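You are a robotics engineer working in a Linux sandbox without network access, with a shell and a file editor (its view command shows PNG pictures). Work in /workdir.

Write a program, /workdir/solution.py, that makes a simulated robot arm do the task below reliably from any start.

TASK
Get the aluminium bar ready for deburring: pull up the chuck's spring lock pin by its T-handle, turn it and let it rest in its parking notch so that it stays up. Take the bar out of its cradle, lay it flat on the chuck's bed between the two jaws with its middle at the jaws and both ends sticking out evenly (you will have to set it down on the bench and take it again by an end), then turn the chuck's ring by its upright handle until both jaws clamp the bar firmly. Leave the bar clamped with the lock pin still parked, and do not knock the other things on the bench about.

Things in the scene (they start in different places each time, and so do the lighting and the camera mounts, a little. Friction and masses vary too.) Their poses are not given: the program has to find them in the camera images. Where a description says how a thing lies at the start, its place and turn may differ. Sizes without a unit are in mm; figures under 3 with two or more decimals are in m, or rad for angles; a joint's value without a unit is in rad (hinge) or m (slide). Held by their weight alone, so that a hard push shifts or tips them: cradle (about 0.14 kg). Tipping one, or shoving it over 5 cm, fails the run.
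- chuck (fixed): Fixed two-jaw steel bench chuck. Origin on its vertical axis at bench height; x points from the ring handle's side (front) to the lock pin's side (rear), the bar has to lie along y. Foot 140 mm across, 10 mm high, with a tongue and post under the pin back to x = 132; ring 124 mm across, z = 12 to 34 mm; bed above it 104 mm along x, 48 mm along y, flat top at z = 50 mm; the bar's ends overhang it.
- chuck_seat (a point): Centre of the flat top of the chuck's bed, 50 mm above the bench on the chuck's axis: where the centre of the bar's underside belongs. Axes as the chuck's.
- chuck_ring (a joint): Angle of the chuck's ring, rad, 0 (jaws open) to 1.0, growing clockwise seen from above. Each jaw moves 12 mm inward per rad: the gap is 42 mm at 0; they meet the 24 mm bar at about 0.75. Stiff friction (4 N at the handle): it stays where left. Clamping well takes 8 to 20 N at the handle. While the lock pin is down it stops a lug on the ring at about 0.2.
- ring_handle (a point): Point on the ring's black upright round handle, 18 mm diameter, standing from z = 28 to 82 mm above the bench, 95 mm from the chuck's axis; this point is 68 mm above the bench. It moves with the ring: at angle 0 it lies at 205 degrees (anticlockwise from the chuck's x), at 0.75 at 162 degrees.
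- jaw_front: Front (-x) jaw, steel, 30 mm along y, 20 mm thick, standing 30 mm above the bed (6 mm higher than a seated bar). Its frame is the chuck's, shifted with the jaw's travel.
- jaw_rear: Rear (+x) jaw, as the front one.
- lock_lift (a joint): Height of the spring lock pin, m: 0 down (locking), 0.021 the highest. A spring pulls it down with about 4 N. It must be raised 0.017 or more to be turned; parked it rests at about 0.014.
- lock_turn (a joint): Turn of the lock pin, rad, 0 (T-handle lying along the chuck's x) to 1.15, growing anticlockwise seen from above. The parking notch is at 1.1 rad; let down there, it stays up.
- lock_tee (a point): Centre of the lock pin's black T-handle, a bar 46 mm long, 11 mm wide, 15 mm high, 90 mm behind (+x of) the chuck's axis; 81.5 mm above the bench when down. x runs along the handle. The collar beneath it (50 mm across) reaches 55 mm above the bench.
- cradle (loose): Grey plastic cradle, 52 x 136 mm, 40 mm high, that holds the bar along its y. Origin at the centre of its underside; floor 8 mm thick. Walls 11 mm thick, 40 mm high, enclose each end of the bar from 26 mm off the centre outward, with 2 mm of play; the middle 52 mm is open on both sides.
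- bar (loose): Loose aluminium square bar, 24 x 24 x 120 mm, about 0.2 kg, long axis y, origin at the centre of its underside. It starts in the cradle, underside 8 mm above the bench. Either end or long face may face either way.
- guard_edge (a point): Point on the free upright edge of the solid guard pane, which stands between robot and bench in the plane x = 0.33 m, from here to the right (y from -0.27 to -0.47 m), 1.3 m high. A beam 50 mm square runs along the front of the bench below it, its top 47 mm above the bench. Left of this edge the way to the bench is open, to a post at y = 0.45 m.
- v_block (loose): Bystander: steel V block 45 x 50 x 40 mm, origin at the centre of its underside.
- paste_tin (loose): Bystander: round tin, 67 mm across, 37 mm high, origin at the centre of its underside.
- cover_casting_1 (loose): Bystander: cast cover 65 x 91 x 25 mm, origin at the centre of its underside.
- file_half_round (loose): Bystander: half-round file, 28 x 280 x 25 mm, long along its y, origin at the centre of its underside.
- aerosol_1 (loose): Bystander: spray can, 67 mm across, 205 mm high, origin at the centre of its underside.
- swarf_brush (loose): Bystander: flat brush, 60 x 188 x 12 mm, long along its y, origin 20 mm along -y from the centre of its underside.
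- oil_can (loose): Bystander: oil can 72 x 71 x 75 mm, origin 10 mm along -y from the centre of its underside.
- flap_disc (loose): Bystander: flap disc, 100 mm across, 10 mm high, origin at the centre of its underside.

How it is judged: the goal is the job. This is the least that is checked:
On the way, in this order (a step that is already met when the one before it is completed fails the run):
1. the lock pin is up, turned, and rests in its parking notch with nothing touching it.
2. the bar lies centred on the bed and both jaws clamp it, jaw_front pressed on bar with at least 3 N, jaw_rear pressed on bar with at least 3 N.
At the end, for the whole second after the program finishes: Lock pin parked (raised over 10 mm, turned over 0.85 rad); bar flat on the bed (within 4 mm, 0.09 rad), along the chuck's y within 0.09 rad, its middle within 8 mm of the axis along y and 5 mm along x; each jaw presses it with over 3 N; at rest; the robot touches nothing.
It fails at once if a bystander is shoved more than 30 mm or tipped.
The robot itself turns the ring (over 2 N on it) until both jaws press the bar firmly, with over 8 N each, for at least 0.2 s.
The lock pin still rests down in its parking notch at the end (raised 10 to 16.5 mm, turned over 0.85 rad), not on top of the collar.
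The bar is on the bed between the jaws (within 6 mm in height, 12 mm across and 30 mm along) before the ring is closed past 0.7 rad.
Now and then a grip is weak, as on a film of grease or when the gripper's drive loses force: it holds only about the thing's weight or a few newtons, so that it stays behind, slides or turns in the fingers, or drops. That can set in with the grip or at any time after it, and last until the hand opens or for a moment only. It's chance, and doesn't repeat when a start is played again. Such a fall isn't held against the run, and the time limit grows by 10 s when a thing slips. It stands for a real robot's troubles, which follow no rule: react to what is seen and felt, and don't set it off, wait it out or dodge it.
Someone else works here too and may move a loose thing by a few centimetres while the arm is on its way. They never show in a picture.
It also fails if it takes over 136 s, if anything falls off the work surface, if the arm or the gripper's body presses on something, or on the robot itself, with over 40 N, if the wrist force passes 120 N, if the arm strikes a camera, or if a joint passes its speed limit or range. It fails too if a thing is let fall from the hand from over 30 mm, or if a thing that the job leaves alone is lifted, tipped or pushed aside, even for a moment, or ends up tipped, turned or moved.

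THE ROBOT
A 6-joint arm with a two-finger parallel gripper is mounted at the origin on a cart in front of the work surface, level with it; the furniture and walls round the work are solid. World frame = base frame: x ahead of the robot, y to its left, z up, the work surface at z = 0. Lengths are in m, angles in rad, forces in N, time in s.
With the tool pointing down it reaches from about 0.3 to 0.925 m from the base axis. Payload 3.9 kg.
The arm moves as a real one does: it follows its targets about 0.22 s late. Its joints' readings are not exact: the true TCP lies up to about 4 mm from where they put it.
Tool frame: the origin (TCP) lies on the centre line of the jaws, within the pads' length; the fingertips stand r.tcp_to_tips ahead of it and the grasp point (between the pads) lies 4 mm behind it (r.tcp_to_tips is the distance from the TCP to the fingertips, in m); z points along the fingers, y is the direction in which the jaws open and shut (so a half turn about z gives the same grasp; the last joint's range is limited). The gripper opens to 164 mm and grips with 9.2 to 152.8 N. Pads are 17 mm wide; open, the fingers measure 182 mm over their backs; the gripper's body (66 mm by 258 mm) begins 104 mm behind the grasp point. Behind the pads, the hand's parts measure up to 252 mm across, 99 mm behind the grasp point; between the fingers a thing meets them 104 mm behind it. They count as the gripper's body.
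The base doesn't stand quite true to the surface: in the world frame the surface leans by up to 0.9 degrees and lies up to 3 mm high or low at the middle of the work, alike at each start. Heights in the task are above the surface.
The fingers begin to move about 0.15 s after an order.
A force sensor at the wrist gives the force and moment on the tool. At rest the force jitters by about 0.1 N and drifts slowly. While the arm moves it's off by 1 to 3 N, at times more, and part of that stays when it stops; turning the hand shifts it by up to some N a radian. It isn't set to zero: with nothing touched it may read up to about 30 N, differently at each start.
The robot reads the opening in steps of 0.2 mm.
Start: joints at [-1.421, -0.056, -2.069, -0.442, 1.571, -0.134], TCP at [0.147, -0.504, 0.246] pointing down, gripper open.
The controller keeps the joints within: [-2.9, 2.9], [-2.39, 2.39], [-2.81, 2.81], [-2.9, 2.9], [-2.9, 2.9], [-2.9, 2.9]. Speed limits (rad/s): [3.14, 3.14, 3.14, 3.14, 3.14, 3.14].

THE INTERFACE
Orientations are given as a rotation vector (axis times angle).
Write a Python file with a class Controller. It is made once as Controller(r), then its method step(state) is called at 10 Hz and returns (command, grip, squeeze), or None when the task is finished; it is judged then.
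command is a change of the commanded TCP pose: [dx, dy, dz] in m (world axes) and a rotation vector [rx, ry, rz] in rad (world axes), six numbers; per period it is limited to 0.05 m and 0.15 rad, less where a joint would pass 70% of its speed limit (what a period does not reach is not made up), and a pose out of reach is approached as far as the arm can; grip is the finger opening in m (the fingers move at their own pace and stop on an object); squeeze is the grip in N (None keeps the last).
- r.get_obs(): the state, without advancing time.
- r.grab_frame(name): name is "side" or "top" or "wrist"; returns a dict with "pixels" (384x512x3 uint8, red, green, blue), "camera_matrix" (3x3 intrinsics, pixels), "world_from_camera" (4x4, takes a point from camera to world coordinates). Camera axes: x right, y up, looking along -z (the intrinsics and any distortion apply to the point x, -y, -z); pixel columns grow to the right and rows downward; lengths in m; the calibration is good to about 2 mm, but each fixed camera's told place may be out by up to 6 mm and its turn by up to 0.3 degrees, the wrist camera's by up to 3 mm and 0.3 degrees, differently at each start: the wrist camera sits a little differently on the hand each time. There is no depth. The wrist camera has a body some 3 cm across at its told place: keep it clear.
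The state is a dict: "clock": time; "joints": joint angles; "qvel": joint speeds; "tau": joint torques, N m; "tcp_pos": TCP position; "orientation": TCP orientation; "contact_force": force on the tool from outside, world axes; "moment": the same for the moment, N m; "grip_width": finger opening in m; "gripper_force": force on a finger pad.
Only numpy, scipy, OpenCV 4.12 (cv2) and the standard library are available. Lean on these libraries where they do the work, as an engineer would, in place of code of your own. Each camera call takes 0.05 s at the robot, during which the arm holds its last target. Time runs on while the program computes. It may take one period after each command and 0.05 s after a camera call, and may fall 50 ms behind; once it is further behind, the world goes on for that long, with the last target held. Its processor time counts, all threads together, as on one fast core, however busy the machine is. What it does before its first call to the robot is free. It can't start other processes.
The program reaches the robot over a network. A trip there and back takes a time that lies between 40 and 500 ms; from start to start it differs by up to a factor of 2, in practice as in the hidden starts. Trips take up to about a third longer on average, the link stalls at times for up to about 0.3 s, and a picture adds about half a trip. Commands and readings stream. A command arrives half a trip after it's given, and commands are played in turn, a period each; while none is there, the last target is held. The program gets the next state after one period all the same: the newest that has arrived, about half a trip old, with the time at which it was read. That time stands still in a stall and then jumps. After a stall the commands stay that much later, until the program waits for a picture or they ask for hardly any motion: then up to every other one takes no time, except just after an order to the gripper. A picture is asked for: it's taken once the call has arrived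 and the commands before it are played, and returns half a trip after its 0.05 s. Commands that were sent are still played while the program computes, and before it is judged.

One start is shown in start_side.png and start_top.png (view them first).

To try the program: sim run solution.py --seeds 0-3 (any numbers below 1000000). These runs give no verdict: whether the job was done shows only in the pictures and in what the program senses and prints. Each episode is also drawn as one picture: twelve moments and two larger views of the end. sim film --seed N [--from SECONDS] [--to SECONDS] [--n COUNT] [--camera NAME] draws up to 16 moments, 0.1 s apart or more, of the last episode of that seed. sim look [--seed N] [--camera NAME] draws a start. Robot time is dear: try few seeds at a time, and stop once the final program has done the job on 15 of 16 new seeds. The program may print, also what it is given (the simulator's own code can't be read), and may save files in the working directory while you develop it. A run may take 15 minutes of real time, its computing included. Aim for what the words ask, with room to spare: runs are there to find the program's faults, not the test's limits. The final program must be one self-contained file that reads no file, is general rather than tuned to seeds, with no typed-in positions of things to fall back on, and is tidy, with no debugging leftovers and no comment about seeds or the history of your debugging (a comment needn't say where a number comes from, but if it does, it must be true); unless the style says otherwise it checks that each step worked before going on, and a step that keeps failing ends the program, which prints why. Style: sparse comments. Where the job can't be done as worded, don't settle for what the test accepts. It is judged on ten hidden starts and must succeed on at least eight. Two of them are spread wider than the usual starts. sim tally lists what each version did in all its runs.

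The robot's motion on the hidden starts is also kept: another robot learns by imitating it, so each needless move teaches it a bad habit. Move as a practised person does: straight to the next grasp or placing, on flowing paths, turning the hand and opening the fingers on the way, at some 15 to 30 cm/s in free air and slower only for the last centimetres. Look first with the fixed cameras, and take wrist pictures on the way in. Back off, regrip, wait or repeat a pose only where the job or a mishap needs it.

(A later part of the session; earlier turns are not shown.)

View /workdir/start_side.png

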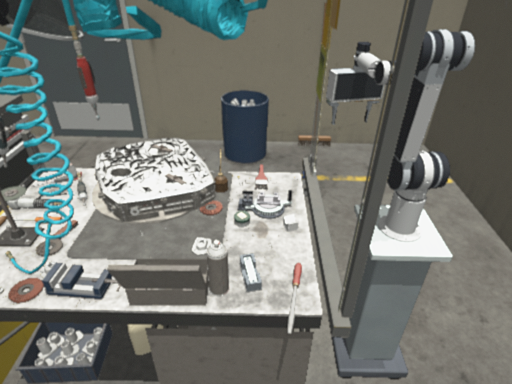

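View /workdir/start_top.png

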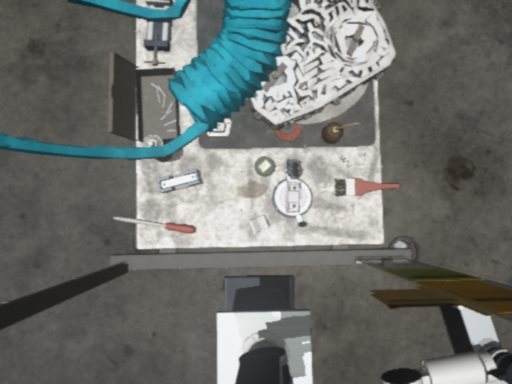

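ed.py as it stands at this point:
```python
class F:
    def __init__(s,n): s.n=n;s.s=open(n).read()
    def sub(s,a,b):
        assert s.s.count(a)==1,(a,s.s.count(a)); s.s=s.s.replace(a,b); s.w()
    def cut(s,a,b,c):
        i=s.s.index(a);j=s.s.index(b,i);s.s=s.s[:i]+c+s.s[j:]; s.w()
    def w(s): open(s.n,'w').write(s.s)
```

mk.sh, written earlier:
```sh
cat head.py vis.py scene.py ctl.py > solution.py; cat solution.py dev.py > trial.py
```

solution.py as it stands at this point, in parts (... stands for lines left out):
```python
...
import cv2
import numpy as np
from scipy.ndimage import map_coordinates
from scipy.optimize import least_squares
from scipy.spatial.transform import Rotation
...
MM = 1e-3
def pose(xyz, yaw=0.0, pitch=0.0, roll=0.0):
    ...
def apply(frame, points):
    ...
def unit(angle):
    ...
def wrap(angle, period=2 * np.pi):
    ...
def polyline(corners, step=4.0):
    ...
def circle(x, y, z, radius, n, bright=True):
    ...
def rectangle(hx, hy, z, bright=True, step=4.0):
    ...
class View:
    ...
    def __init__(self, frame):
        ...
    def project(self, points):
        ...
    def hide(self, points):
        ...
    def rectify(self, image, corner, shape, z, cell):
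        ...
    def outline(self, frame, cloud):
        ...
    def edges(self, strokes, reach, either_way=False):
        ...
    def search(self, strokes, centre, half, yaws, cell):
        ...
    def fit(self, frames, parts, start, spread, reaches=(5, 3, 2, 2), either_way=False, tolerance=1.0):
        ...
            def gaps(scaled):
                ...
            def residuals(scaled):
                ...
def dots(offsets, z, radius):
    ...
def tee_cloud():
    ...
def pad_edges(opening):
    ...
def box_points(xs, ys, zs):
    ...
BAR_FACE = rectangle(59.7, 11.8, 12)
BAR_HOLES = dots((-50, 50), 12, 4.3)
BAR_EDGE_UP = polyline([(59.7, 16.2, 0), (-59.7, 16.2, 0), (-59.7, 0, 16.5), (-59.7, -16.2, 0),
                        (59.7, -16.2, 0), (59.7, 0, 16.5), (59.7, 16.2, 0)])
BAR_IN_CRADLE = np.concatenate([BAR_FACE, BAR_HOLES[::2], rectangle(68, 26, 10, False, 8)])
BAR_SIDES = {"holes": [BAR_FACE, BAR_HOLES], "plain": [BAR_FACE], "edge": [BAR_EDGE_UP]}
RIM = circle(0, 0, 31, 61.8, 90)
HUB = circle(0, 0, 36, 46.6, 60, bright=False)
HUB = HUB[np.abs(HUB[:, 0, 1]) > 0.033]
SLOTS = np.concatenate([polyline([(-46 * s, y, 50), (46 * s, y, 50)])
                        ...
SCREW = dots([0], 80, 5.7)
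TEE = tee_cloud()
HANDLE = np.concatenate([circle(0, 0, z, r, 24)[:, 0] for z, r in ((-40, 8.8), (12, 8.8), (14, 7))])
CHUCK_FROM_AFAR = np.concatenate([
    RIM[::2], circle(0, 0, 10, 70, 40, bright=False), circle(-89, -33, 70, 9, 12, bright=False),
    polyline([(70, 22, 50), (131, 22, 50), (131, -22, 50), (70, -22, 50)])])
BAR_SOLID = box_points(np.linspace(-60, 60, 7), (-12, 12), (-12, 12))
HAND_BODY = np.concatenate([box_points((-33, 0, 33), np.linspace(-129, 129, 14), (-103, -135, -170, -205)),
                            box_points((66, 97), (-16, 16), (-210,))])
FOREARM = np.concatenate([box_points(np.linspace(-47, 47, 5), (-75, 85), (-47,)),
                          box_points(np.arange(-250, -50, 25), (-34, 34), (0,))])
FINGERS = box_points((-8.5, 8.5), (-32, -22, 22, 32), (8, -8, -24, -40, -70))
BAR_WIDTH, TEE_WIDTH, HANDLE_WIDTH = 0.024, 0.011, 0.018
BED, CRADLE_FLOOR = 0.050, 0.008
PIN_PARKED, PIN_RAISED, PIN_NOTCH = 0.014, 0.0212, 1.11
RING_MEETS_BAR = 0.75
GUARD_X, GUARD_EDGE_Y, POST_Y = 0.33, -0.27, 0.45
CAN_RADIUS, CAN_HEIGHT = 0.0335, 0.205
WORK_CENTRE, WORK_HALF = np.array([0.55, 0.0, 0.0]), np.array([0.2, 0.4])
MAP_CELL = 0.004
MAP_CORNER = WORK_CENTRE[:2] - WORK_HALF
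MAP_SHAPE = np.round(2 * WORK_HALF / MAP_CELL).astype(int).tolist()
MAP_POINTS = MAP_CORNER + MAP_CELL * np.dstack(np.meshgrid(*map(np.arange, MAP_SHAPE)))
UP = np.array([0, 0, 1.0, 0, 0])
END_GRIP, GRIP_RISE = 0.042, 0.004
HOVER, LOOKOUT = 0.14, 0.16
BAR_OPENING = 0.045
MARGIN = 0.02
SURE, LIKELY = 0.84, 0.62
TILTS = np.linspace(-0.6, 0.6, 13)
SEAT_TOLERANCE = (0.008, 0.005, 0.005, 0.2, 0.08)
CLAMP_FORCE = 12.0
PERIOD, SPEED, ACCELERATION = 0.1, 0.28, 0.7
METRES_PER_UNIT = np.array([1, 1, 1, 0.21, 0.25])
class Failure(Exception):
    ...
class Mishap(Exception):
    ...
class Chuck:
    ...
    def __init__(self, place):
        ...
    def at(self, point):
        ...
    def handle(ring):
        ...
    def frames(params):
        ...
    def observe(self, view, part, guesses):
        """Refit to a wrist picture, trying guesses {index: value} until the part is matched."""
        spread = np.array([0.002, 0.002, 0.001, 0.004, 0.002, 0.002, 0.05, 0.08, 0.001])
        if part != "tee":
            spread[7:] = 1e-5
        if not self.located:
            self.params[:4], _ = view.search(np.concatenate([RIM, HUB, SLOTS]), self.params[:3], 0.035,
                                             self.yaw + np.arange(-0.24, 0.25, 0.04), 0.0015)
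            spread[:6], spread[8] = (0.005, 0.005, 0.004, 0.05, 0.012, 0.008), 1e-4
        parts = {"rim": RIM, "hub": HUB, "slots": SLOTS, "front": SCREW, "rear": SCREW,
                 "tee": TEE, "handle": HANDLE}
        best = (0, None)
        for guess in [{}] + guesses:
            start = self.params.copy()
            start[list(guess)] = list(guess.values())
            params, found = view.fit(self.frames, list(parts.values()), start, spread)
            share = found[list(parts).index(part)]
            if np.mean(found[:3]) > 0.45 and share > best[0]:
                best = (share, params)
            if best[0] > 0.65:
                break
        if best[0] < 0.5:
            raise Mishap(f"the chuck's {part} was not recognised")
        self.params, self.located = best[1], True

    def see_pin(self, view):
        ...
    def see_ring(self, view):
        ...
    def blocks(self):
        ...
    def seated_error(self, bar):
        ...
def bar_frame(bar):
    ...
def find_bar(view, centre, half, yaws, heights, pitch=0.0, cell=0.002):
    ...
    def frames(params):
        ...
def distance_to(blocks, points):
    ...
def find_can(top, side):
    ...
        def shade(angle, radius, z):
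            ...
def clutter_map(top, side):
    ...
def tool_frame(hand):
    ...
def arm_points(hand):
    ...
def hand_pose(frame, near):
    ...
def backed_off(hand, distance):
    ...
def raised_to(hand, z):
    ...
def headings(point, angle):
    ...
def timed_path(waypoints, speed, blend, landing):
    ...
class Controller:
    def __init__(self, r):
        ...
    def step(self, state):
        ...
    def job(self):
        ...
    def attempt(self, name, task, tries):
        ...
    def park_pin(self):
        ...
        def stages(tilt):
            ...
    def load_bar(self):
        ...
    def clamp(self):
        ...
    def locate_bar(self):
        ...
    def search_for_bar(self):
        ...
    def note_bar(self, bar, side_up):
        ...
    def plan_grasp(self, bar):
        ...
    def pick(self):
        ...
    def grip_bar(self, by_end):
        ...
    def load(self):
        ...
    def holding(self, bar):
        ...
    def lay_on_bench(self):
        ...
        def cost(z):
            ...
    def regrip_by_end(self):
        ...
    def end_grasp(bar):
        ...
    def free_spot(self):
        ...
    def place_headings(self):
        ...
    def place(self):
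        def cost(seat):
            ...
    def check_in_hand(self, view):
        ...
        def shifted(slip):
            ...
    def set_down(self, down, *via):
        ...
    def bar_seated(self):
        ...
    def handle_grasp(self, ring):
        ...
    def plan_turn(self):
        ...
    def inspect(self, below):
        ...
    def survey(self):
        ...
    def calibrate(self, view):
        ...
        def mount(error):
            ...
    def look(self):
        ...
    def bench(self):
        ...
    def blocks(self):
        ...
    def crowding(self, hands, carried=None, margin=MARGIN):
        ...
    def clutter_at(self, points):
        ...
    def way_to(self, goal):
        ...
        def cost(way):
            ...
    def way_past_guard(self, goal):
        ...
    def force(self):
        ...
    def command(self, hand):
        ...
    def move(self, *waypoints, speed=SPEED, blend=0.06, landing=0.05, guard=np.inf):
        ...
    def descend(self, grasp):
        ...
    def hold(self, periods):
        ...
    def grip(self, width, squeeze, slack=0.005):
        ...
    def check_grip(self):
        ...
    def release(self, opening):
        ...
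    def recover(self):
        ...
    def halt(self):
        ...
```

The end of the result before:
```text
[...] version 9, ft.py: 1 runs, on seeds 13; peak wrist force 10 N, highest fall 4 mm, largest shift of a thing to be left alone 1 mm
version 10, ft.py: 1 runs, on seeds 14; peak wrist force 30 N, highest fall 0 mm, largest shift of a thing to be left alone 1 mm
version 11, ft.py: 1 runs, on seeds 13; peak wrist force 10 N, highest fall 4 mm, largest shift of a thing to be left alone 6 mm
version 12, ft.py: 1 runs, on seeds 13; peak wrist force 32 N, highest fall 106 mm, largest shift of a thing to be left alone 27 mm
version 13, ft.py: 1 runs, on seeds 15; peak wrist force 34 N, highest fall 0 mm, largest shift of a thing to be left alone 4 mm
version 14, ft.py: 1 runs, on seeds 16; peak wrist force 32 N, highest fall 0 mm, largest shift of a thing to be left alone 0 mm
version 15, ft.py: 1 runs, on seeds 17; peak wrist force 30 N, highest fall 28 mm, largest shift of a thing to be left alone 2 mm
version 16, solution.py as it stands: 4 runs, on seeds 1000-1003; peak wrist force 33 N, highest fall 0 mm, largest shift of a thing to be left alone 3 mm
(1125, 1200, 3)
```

```bash
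cd /workdir && sim run solution.py --seeds 1004-1009; sim tally | tail -1
```

```text
seed 1004: ran (39.87 s, 0.67 s of it while the program computed)
  peaks (forces smoothed over 0.04 s; joint_speed as a share of its limit): {'wrist_N': 27.7, 'joint_speed': 0.37}
  printed:
    Done: the bar is clamped and the lock pin is parked.
seed 1005: ran (47.99 s, 1.34 s of it while the program computed)
  peaks (forces smoothed over 0.04 s; joint_speed as a share of its limit): {'wrist_N': 31.42, 'joint_speed': 0.54}
  printed:
    18.2 s, trying to lay the bar in the chuck: the grip was lost
    Done: the bar is clamped and the lock pin is parked.
seed 1006: ran (36.76 s, 0.74 s of it while the program computed)
  peaks (forces smoothed over 0.04 s; joint_speed as a share of its limit): {'wrist_N': 31.02, 'joint_speed': 0.57}
  printed:
    Done: the bar is clamped and the lock pin is parked.
seed 1007: ran (40.62 s, 0.78 s of it while the program computed)
  peaks (forces smoothed over 0.04 s; joint_speed as a share of its limit): {'wrist_N': 32.08, 'joint_speed': 0.63}
  printed:
    12.1 s, trying to park the lock pin: the chuck's tee was not recognised
    Done: the bar is clamped and the lock pin is parked.
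seed 1008: ran (39.08 s, 0.59 s of it while the program computed)
  peaks (forces smoothed over 0.04 s; joint_speed as a share of its limit): {'wrist_N': 23.98, 'joint_speed': 0.38}
  printed:
    Done: the bar is clamped and the lock pin is parked.
seed 1009: ran (38.79 s, 0.57 s of it while the program computed)
  peaks (forces smoothed over 0.04 s; joint_speed as a share of its limit): {'wrist_N': 25.39, 'joint_speed': 0.36}
  printed:
    Done: the bar is clamped and the lock pin is parked.
seed 1004 drawn, picture: /workdir/pics/film_41_1004.png
seed 1005 drawn, picture: /workdir/pics/film_41_1005.png
seed 1006 drawn, picture: /workdir/pics/film_41_1006.png
seed 1007 drawn, picture: /workdir/pics/film_41_1007.png
seed 1008 drawn, picture: /workdir/pics/film_41_1008.png
seed 1009 drawn, picture: /workdir/pics/film_41_1009.png
6 run
version 16, solution.py as it stands: 10 runs, on seeds 1000-1009; peak wrist force 33 N, highest fall 0 mm, largest shift of a thing to be left alone 3 mm
```

View /workdir/pics/film_41_1007.png

View /workdir/pics/film_41_1005.png

```bash
cd /workdir && sim film --seed 1007 --from 6 --to 15 --n 16 --camera wrist
```

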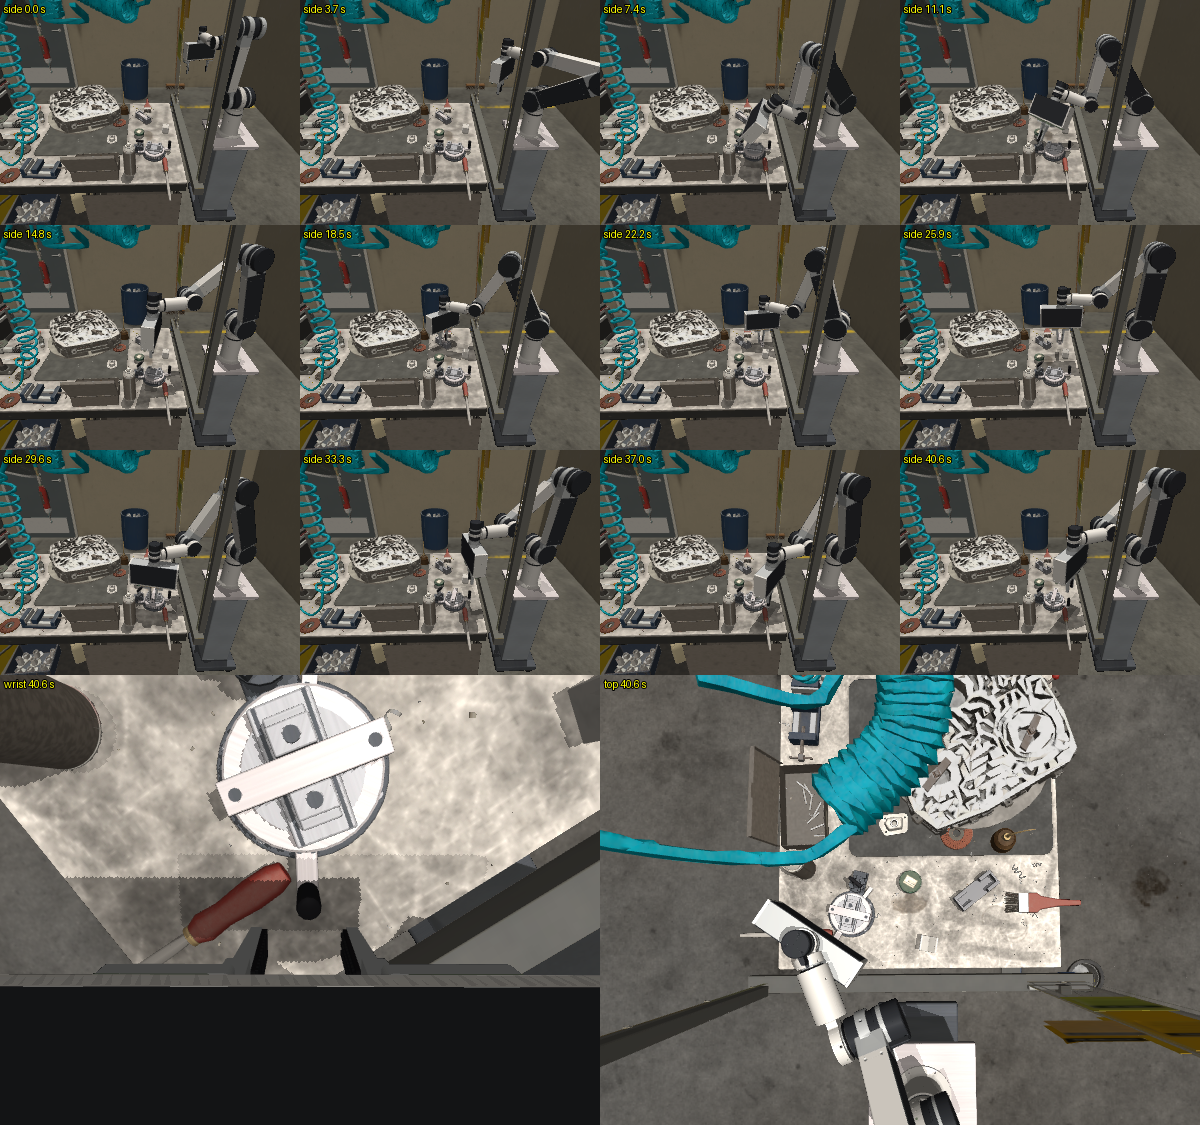

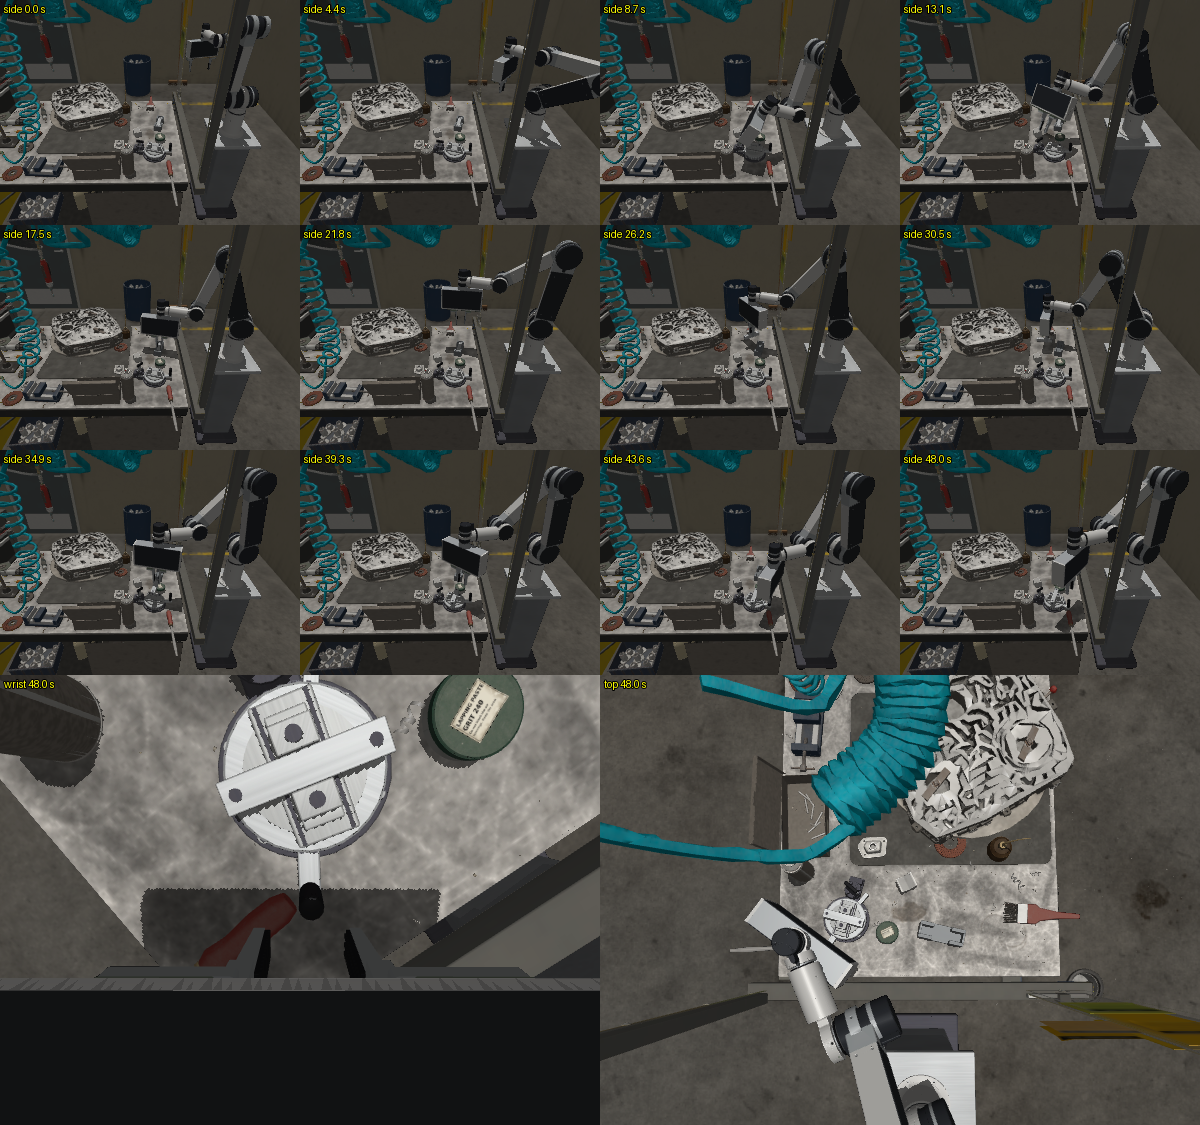

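```text
picture: /workdir/pics/part_7_1007.png
```

View /workdir/pics/part_7_1007.png

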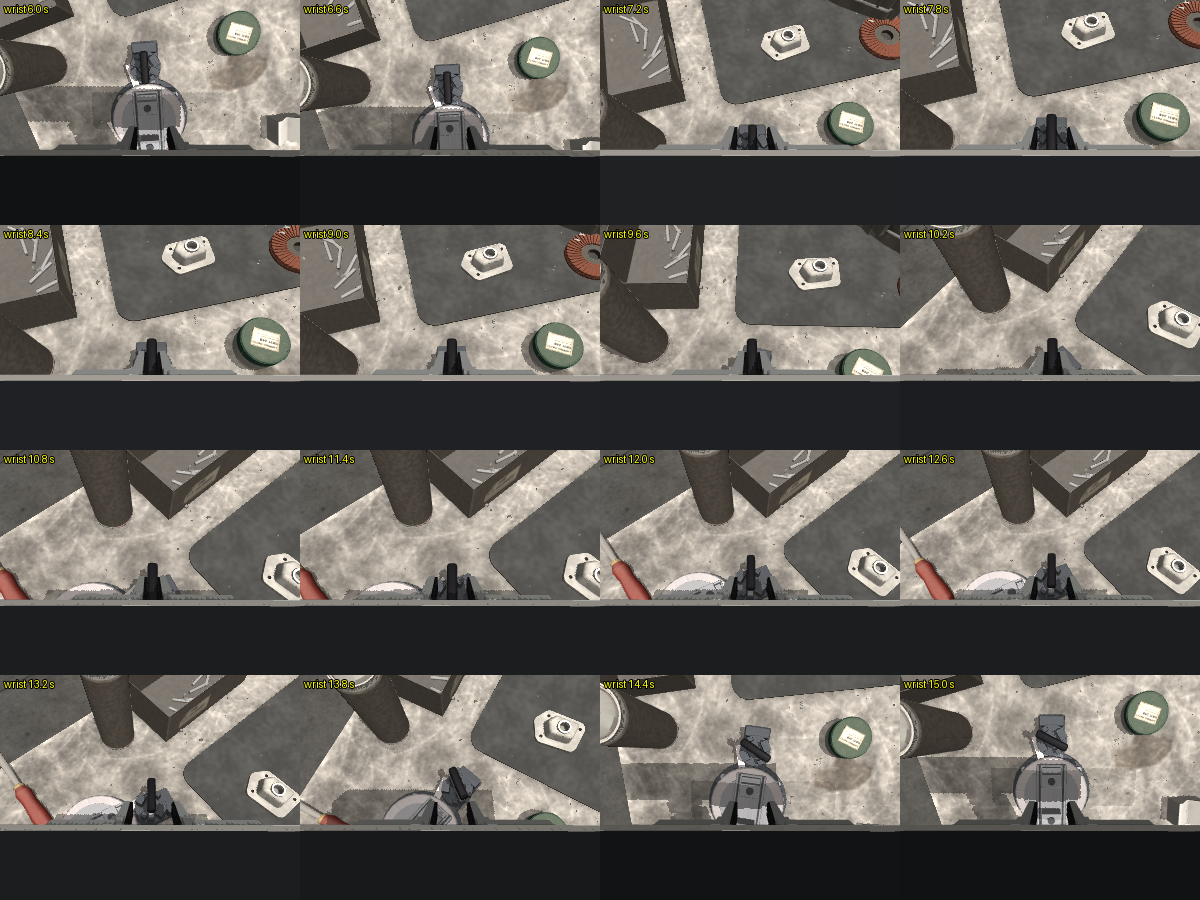

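```bash
cd /workdir && python3 - <<'E'
from ed import F
s=F('solution.py')
s.sub('''            if np.mean(found[:3]) > 0.45 and share > best[0]:''','''            if (self.located or np.mean(found[:3]) > 0.45) and share > best[0]:''')
E
sh mk.sh; python3 - <<'E'
t=open('trial.py').read()
t=t.replace("            share = found[list(parts).index(part)]\n","            share = found[list(parts).index(part)]; print('  obs',part,guess,np.round(found,2),params)\n")
open('trial.py','w').write(t)
E
tail -2 trial.py; sim run trial.py --seeds 1007
```

```text
        print('  seat', s.chuck.seated_error(s.bar) * 1000, s.chuck.params[6:] * 1000); return super().bar_seated()
SHIFT = (0, 0, 0, 0)
seed 1007: ran (38.59 s, 0.65 s of it while the program computed)
  peaks (forces smoothed over 0.04 s; joint_speed as a share of its limit): {'wrist_N': 31.62, 'joint_speed': 0.63}
  printed:
    d/log_1799219741084_6003.pkl
      obs tee {} [0.88 0.9  0.99 0.88 1.   0.89 0.  ] [ 0.532  0.206  0.    -0.232  0.003 -0.001  0.052 -0.002  0.   ]
      obs tee {} [0.93 0.17 0.11 0.   0.   1.   0.  ] [ 0.532  0.205  0.    -0.231  0.003 -0.001  0.052  1.104  0.014]
      seat [149.416 346.764  42.771 893.328   0.   ] [  52.005 1103.952   14.224]
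      obs tee {} [0.76 0.82 0.63 1.   1.   1.   1.  ] [ 0.533  0.205  0.001 -0.233  0.004 -0.001  0.034  1.113  0.015]
      obs handle {} [0.84 0.5  1.   0.94 1.   0.   1.  ] [ 0.533  0.205  0.001 -0.234  0.004 -0.002  0.034  1.113  0.015]
      seat [0.792 0.579 0.328 7.105 0.   ] [  34.444 1113.108   14.541]
      obs handle {} [0.89 0.28 0.98 1.   1.   0.   1.  ] [ 0.533  0.205  0.001 -0.234  0.004 -0.002  0.756  1.113  0.015]
      seat [0.027 0.598 0.207 0.261 0.   ] [ 756.1   1113.108   14.541]
    Done: the bar is clamped and the lock pin is parked.
seed 1007 drawn, picture: /workdir/pics/film_42_1007.png
1 run
```

```bash
cd /workdir && sim run solution.py --seeds 1010-1014 | grep -v "printed"; sim tally | tail -1
```

```text
seed 1010: ran (36.62 s, 0.58 s of it while the program computed)
  peaks (forces smoothed over 0.04 s; joint_speed as a share of its limit): {'wrist_N': 27.95, 'joint_speed': 0.39}
    Done: the bar is clamped and the lock pin is parked.
seed 1011: ran (39.54 s, 0.62 s of it while the program computed)
  peaks (forces smoothed over 0.04 s; joint_speed as a share of its limit): {'wrist_N': 32.68, 'joint_speed': 0.42}
    Done: the bar is clamped and the lock pin is parked.
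seed 1012: ran (40.28 s, 0.57 s of it while the program computed)
  peaks (forces smoothed over 0.04 s; joint_speed as a share of its limit): {'wrist_N': 20.72, 'joint_speed': 0.42}
    Done: the bar is clamped and the lock pin is parked.
seed 1013: ran (35.62 s, 0.6 s of it while the program computed)
  peaks (forces smoothed over 0.04 s; joint_speed as a share of its limit): {'wrist_N': 27.16, 'joint_speed': 0.37}
    Done: the bar is clamped and the lock pin is parked.
seed 1014: ran (38.23 s, 0.38 s of it while the program computed)
  peaks (forces smoothed over 0.04 s; joint_speed as a share of its limit): {'wrist_N': 26.25, 'joint_speed': 0.37}
    Done: the bar is clamped and the lock pin is parked.
seed 1010 drawn, picture: /workdir/pics/film_47_1010.png
seed 1011 drawn, picture: /workdir/pics/film_47_1011.png
seed 1012 drawn, picture: /workdir/pics/film_47_1012.png
seed 1013 drawn, picture: /workdir/pics/film_47_1013.png
seed 1014 drawn, picture: /workdir/pics/film_47_1014.png
5 run
version 18, solution.py as it stands: 5 runs, on seeds 1010-1014; peak wrist force 33 N, highest fall 0 mm, largest shift of a thing to be left alone 2 mm
```

```bash
cd /workdir && sim run solution.py --seeds 1015-1019 | grep -v "printed"; sim tally | tail -1
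```

```text
seed 1015: ran (36.63 s, 0.59 s of it while the program computed)
  peaks (forces smoothed over 0.04 s; joint_speed as a share of its limit): {'wrist_N': 33.29, 'joint_speed': 0.39}
    Done: the bar is clamped and the lock pin is parked.
seed 1016: ran (39.89 s, 0.61 s of it while the program computed)
  peaks (forces smoothed over 0.04 s; joint_speed as a share of its limit): {'wrist_N': 32.49, 'joint_speed': 0.4}
    Done: the bar is clamped and the lock pin is parked.
seed 1017: ran (45.39 s, 0.88 s of it while the program computed)
  peaks (forces smoothed over 0.04 s; joint_speed as a share of its limit): {'wrist_N': 25.38, 'joint_speed': 0.35}
    16.3 s, trying to lay the bar in the chuck: the grip was lost
    Done: the bar is clamped and the lock pin is parked.
seed 1018: ran (39.25 s, 0.62 s of it while the program computed)
  peaks (forces smoothed over 0.04 s; joint_speed as a share of its limit): {'wrist_N': 31.1, 'joint_speed': 0.4}
    Done: the bar is clamped and the lock pin is parked.
seed 1019: ran (36.27 s, 0.59 s of it while the program computed)
  peaks (forces smoothed over 0.04 s; joint_speed as a share of its limit): {'wrist_N': 24.48, 'joint_speed': 0.38}
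    Done: the bar is clamped and the lock pin is parked.
seed 1015 drawn, picture: /workdir/pics/film_52_1015.png
seed 1016 drawn, picture: /workdir/pics/film_52_1016.png
seed 1017 drawn, picture: /workdir/pics/film_52_1017.png
seed 1018 drawn, picture: /workdir/pics/film_52_1018.png
seed 1019 drawn, picture: /workdir/pics/film_52_1019.png
5 run
version 18, solution.py as it stands: 10 runs, on seeds 1010-1019; peak wrist force 33 N, highest fall 0 mm, largest shift of a thing to be left alone 3 mm
```

```bash
cd /workdir && sim run solution.py --seeds 1020-1025 | grep -v "printed"; sim tally | tail -1
python3 - <<'E'
import cv2,glob,numpy as np
ims=[]
for s in range(1010,1026):
    im=cv2.imread(sorted(glob.glob(f'pics/film_*_{s}.png'))[-1])[675:]
    w=im[:260,180:440]; t=cv2.resize(im[150:330,740:1100],(520,260))
    c=np.hstack([w,t]); cv2.putText(c,str(s),(5,250),0,0.7,(0,255,255),2); ims.append(c)
for k in (0,1):
    cv2.imwrite(f'end{k}.png',np.vstack([np.hstack(ims[8*k+2*i:8*k+2*i+2]) for i in range(4)]))
E
```

```text
seed 1020: ran (37.63 s, 0.65 s of it while the program computed)
  peaks (forces smoothed over 0.04 s; joint_speed as a share of its limit): {'wrist_N': 21.56, 'joint_speed': 0.41}
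    Done: the bar is clamped and the lock pin is parked.
seed 1021: ran (37.93 s, 0.57 s of it while the program computed)
  peaks (forces smoothed over 0.04 s; joint_speed as a share of its limit): {'wrist_N': 32.77, 'joint_speed': 0.52}
    Done: the bar is clamped and the lock pin is parked.
seed 1022: ran (38.08 s, 0.62 s of it while the program computed)
  peaks (forces smoothed over 0.04 s; joint_speed as a share of its limit): {'wrist_N': 35.38, 'joint_speed': 0.41}
    Done: the bar is clamped and the lock pin is parked.
seed 1023: ran (39.34 s, 0.59 s of it while the program computed)
  peaks (forces smoothed over 0.04 s; joint_speed as a share of its limit): {'wrist_N': 22.8, 'joint_speed': 0.34}
    Done: the bar is clamped and the lock pin is parked.
seed 1024: ran (39.61 s, 0.46 s of it while the program computed)
  peaks (forces smoothed over 0.04 s; joint_speed as a share of its limit): {'wrist_N': 30.66, 'joint_speed': 0.44}
    Done: the bar is clamped and the lock pin is parked.
seed 1025: ran (40.41 s, 0.56 s of it while the program computed)
  peaks (forces smoothed over 0.04 s; joint_speed as a share of its limit): {'wrist_N': 32.3, 'joint_speed': 0.43}
    Done: the bar is clamped and the lock pin is parked.
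seed 1020 drawn, picture: /workdir/pics/film_58_1020.png
seed 1021 drawn, picture: /workdir/pics/film_58_1021.png
seed 1022 drawn, picture: /workdir/pics/film_58_1022.png
seed 1023 drawn, picture: /workdir/pics/film_58_1023.png
seed 1024 drawn, picture: /workdir/pics/film_58_1024.png
seed 1025 drawn, picture: /workdir/pics/film_58_1025.png
6 run
version 18, solution.py as it stands: 16 runs, on seeds 1010-1025; peak wrist force 35 N, highest fall 0 mm, largest shift of a thing to be left alone 3 mm
```

View /workdir/end0.png

View /workdir/end1.png

```bash
cd /workdir && grep -n "print\|open(\|seed\|#" solution.py; sim tally
```

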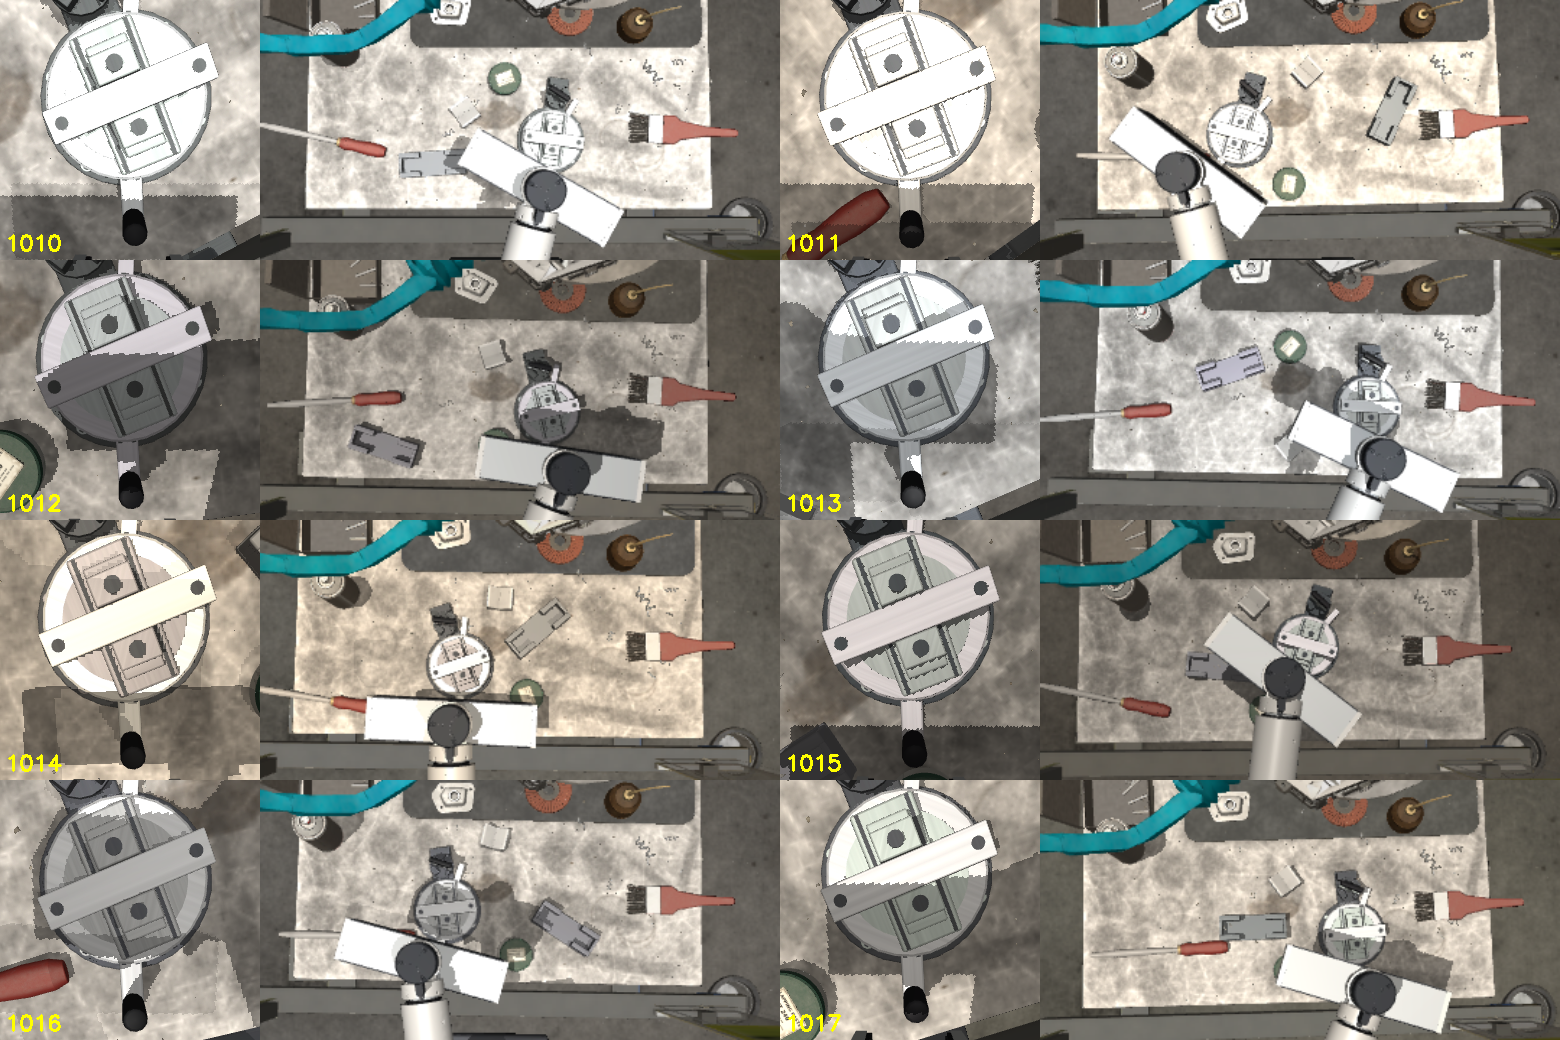

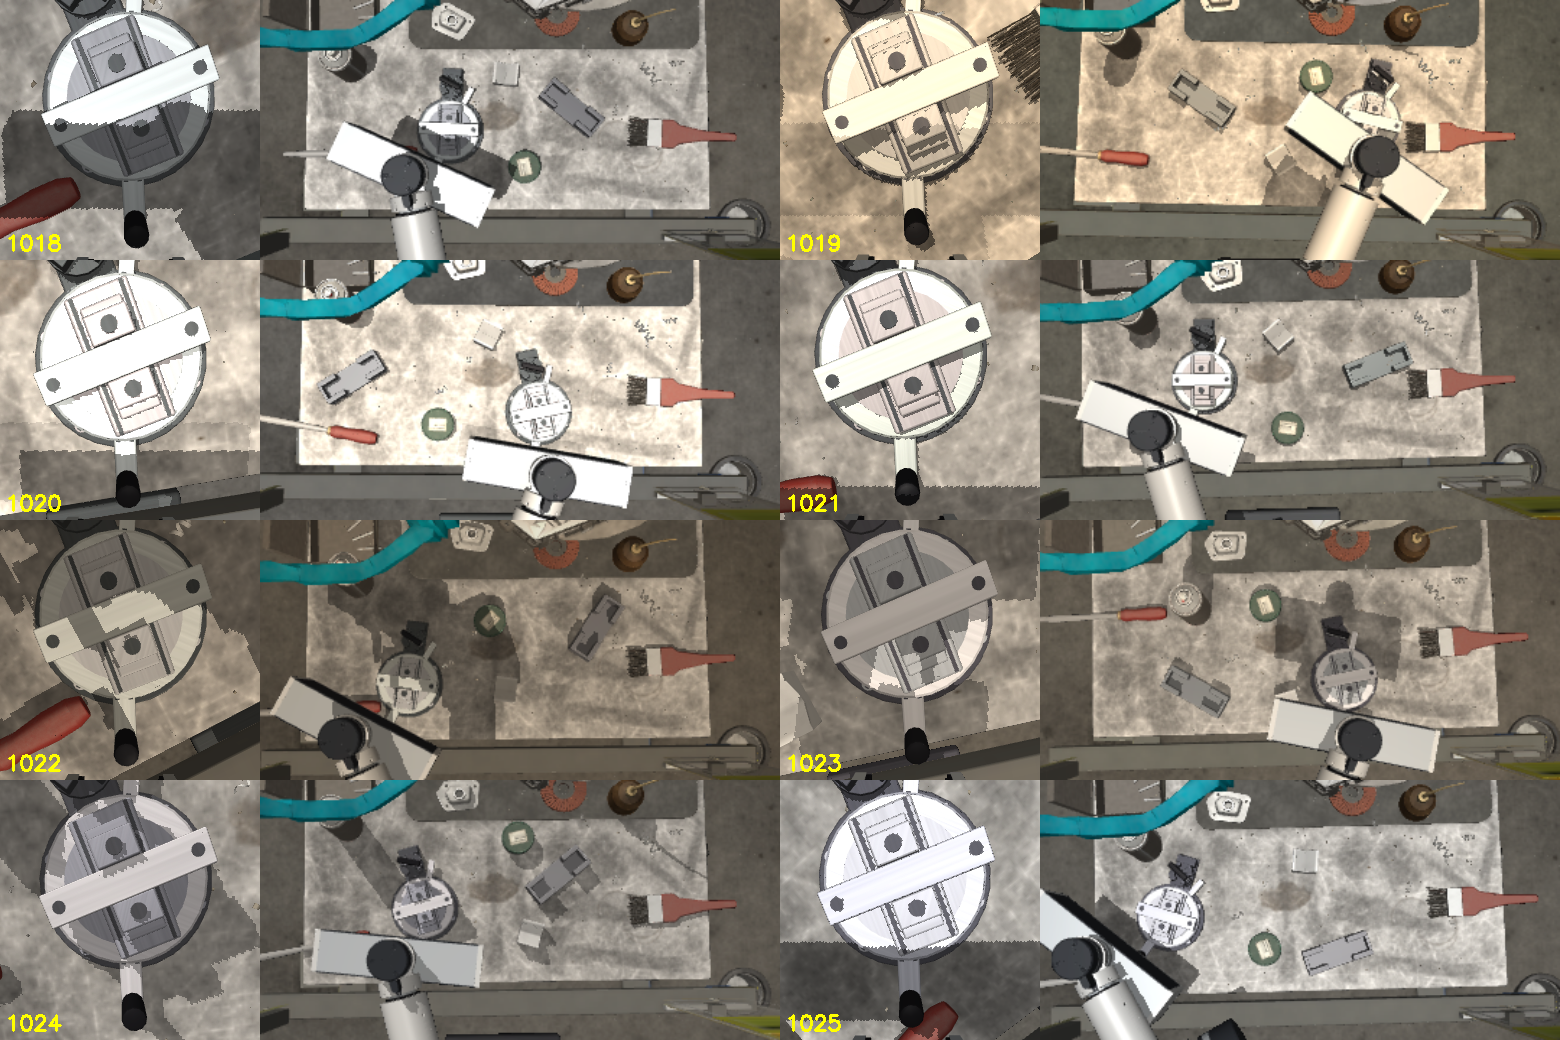

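```text
32:# An edge model is an (n, 2, 3) array of short strokes. Seen from the camera,
33:# the brighter side lies to the left of each stroke.
196:# Shapes are given in mm. The bar's frame here has its origin at the bar's centre and x along its length.
328:# A bar pose is (x, y, z, yaw, pitch) of its centre.
337:        # The outline's apparent size depends on the light, so the holes set the scale.
402:# A hand pose is (x, y, z, heading, tilt). The heading points to the camera's side of the
403:# hand, and a positive tilt leans the hand that way.
492:            print(f"Stopped: {failure}")
495:    # The job
504:        print("Done: the bar is clamped and the lock pin is parked.")
512:                print(f"{self.state['clock']:.1f} s, trying to {name}: {reason}")
592:    # Handling the bar
761:        # The last stretch is slow enough to stop short of a bar that has dropped out of the fingers.
775:        # In a weak grip the bar comes to rest unfelt and the pads slide on; the next picture checks it.
781:    # The ring
810:    # Seeing
854:    # Keeping clear
895:    # Moving and gripping
956:                print(f"Putting the bar down: {mishap}")
versions 1-6: 17 runs
version 7, trial.py: 6 runs, on seeds 8-11,109,162; peak wrist force 37 N, highest fall 0 mm, largest shift of a thing to be left alone 1 mm
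version 8, ft.py: 1 runs, on seeds 12; peak wrist force 34 N, highest fall 0 mm, largest shift of a thing to be left alone 1 mm
version 9, ft.py: 1 runs, on seeds 13; peak wrist force 10 N, highest fall 4 mm, largest shift of a thing to be left alone 1 mm
version 10, ft.py: 1 runs, on seeds 14; peak wrist force 30 N, highest fall 0 mm, largest shift of a thing to be left alone 1 mm
version 11, ft.py: 1 runs, on seeds 13; peak wrist force 10 N, highest fall 4 mm, largest shift of a thing to be left alone 6 mm
version 12, ft.py: 1 runs, on seeds 13; peak wrist force 32 N, highest fall 106 mm, largest shift of a thing to be left alone 27 mm
version 13, ft.py: 1 runs, on seeds 15; peak wrist force 34 N, highest fall 0 mm, largest shift of a thing to be left alone 4 mm
version 14, ft.py: 1 runs, on seeds 16; peak wrist force 32 N, highest fall 0 mm, largest shift of a thing to be left alone 0 mm
version 15, ft.py: 1 runs, on seeds 17; peak wrist force 30 N, highest fall 28 mm, largest shift of a thing to be left alone 2 mm
version 16, solution.py: 10 runs, on seeds 1000-1009; peak wrist force 33 N, highest fall 0 mm, largest shift of a thing to be left alone 3 mm
version 17, trial.py: 1 runs, on seeds 1007; peak wrist force 32 N, highest fall 0 mm, largest shift of a thing to be left alone 0 mm
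version 18, solution.py as it stands: 16 runs, on seeds 1010-1025; peak wrist force 35 N, highest fall 0 mm, largest shift of a thing to be left alone 3 mm
```

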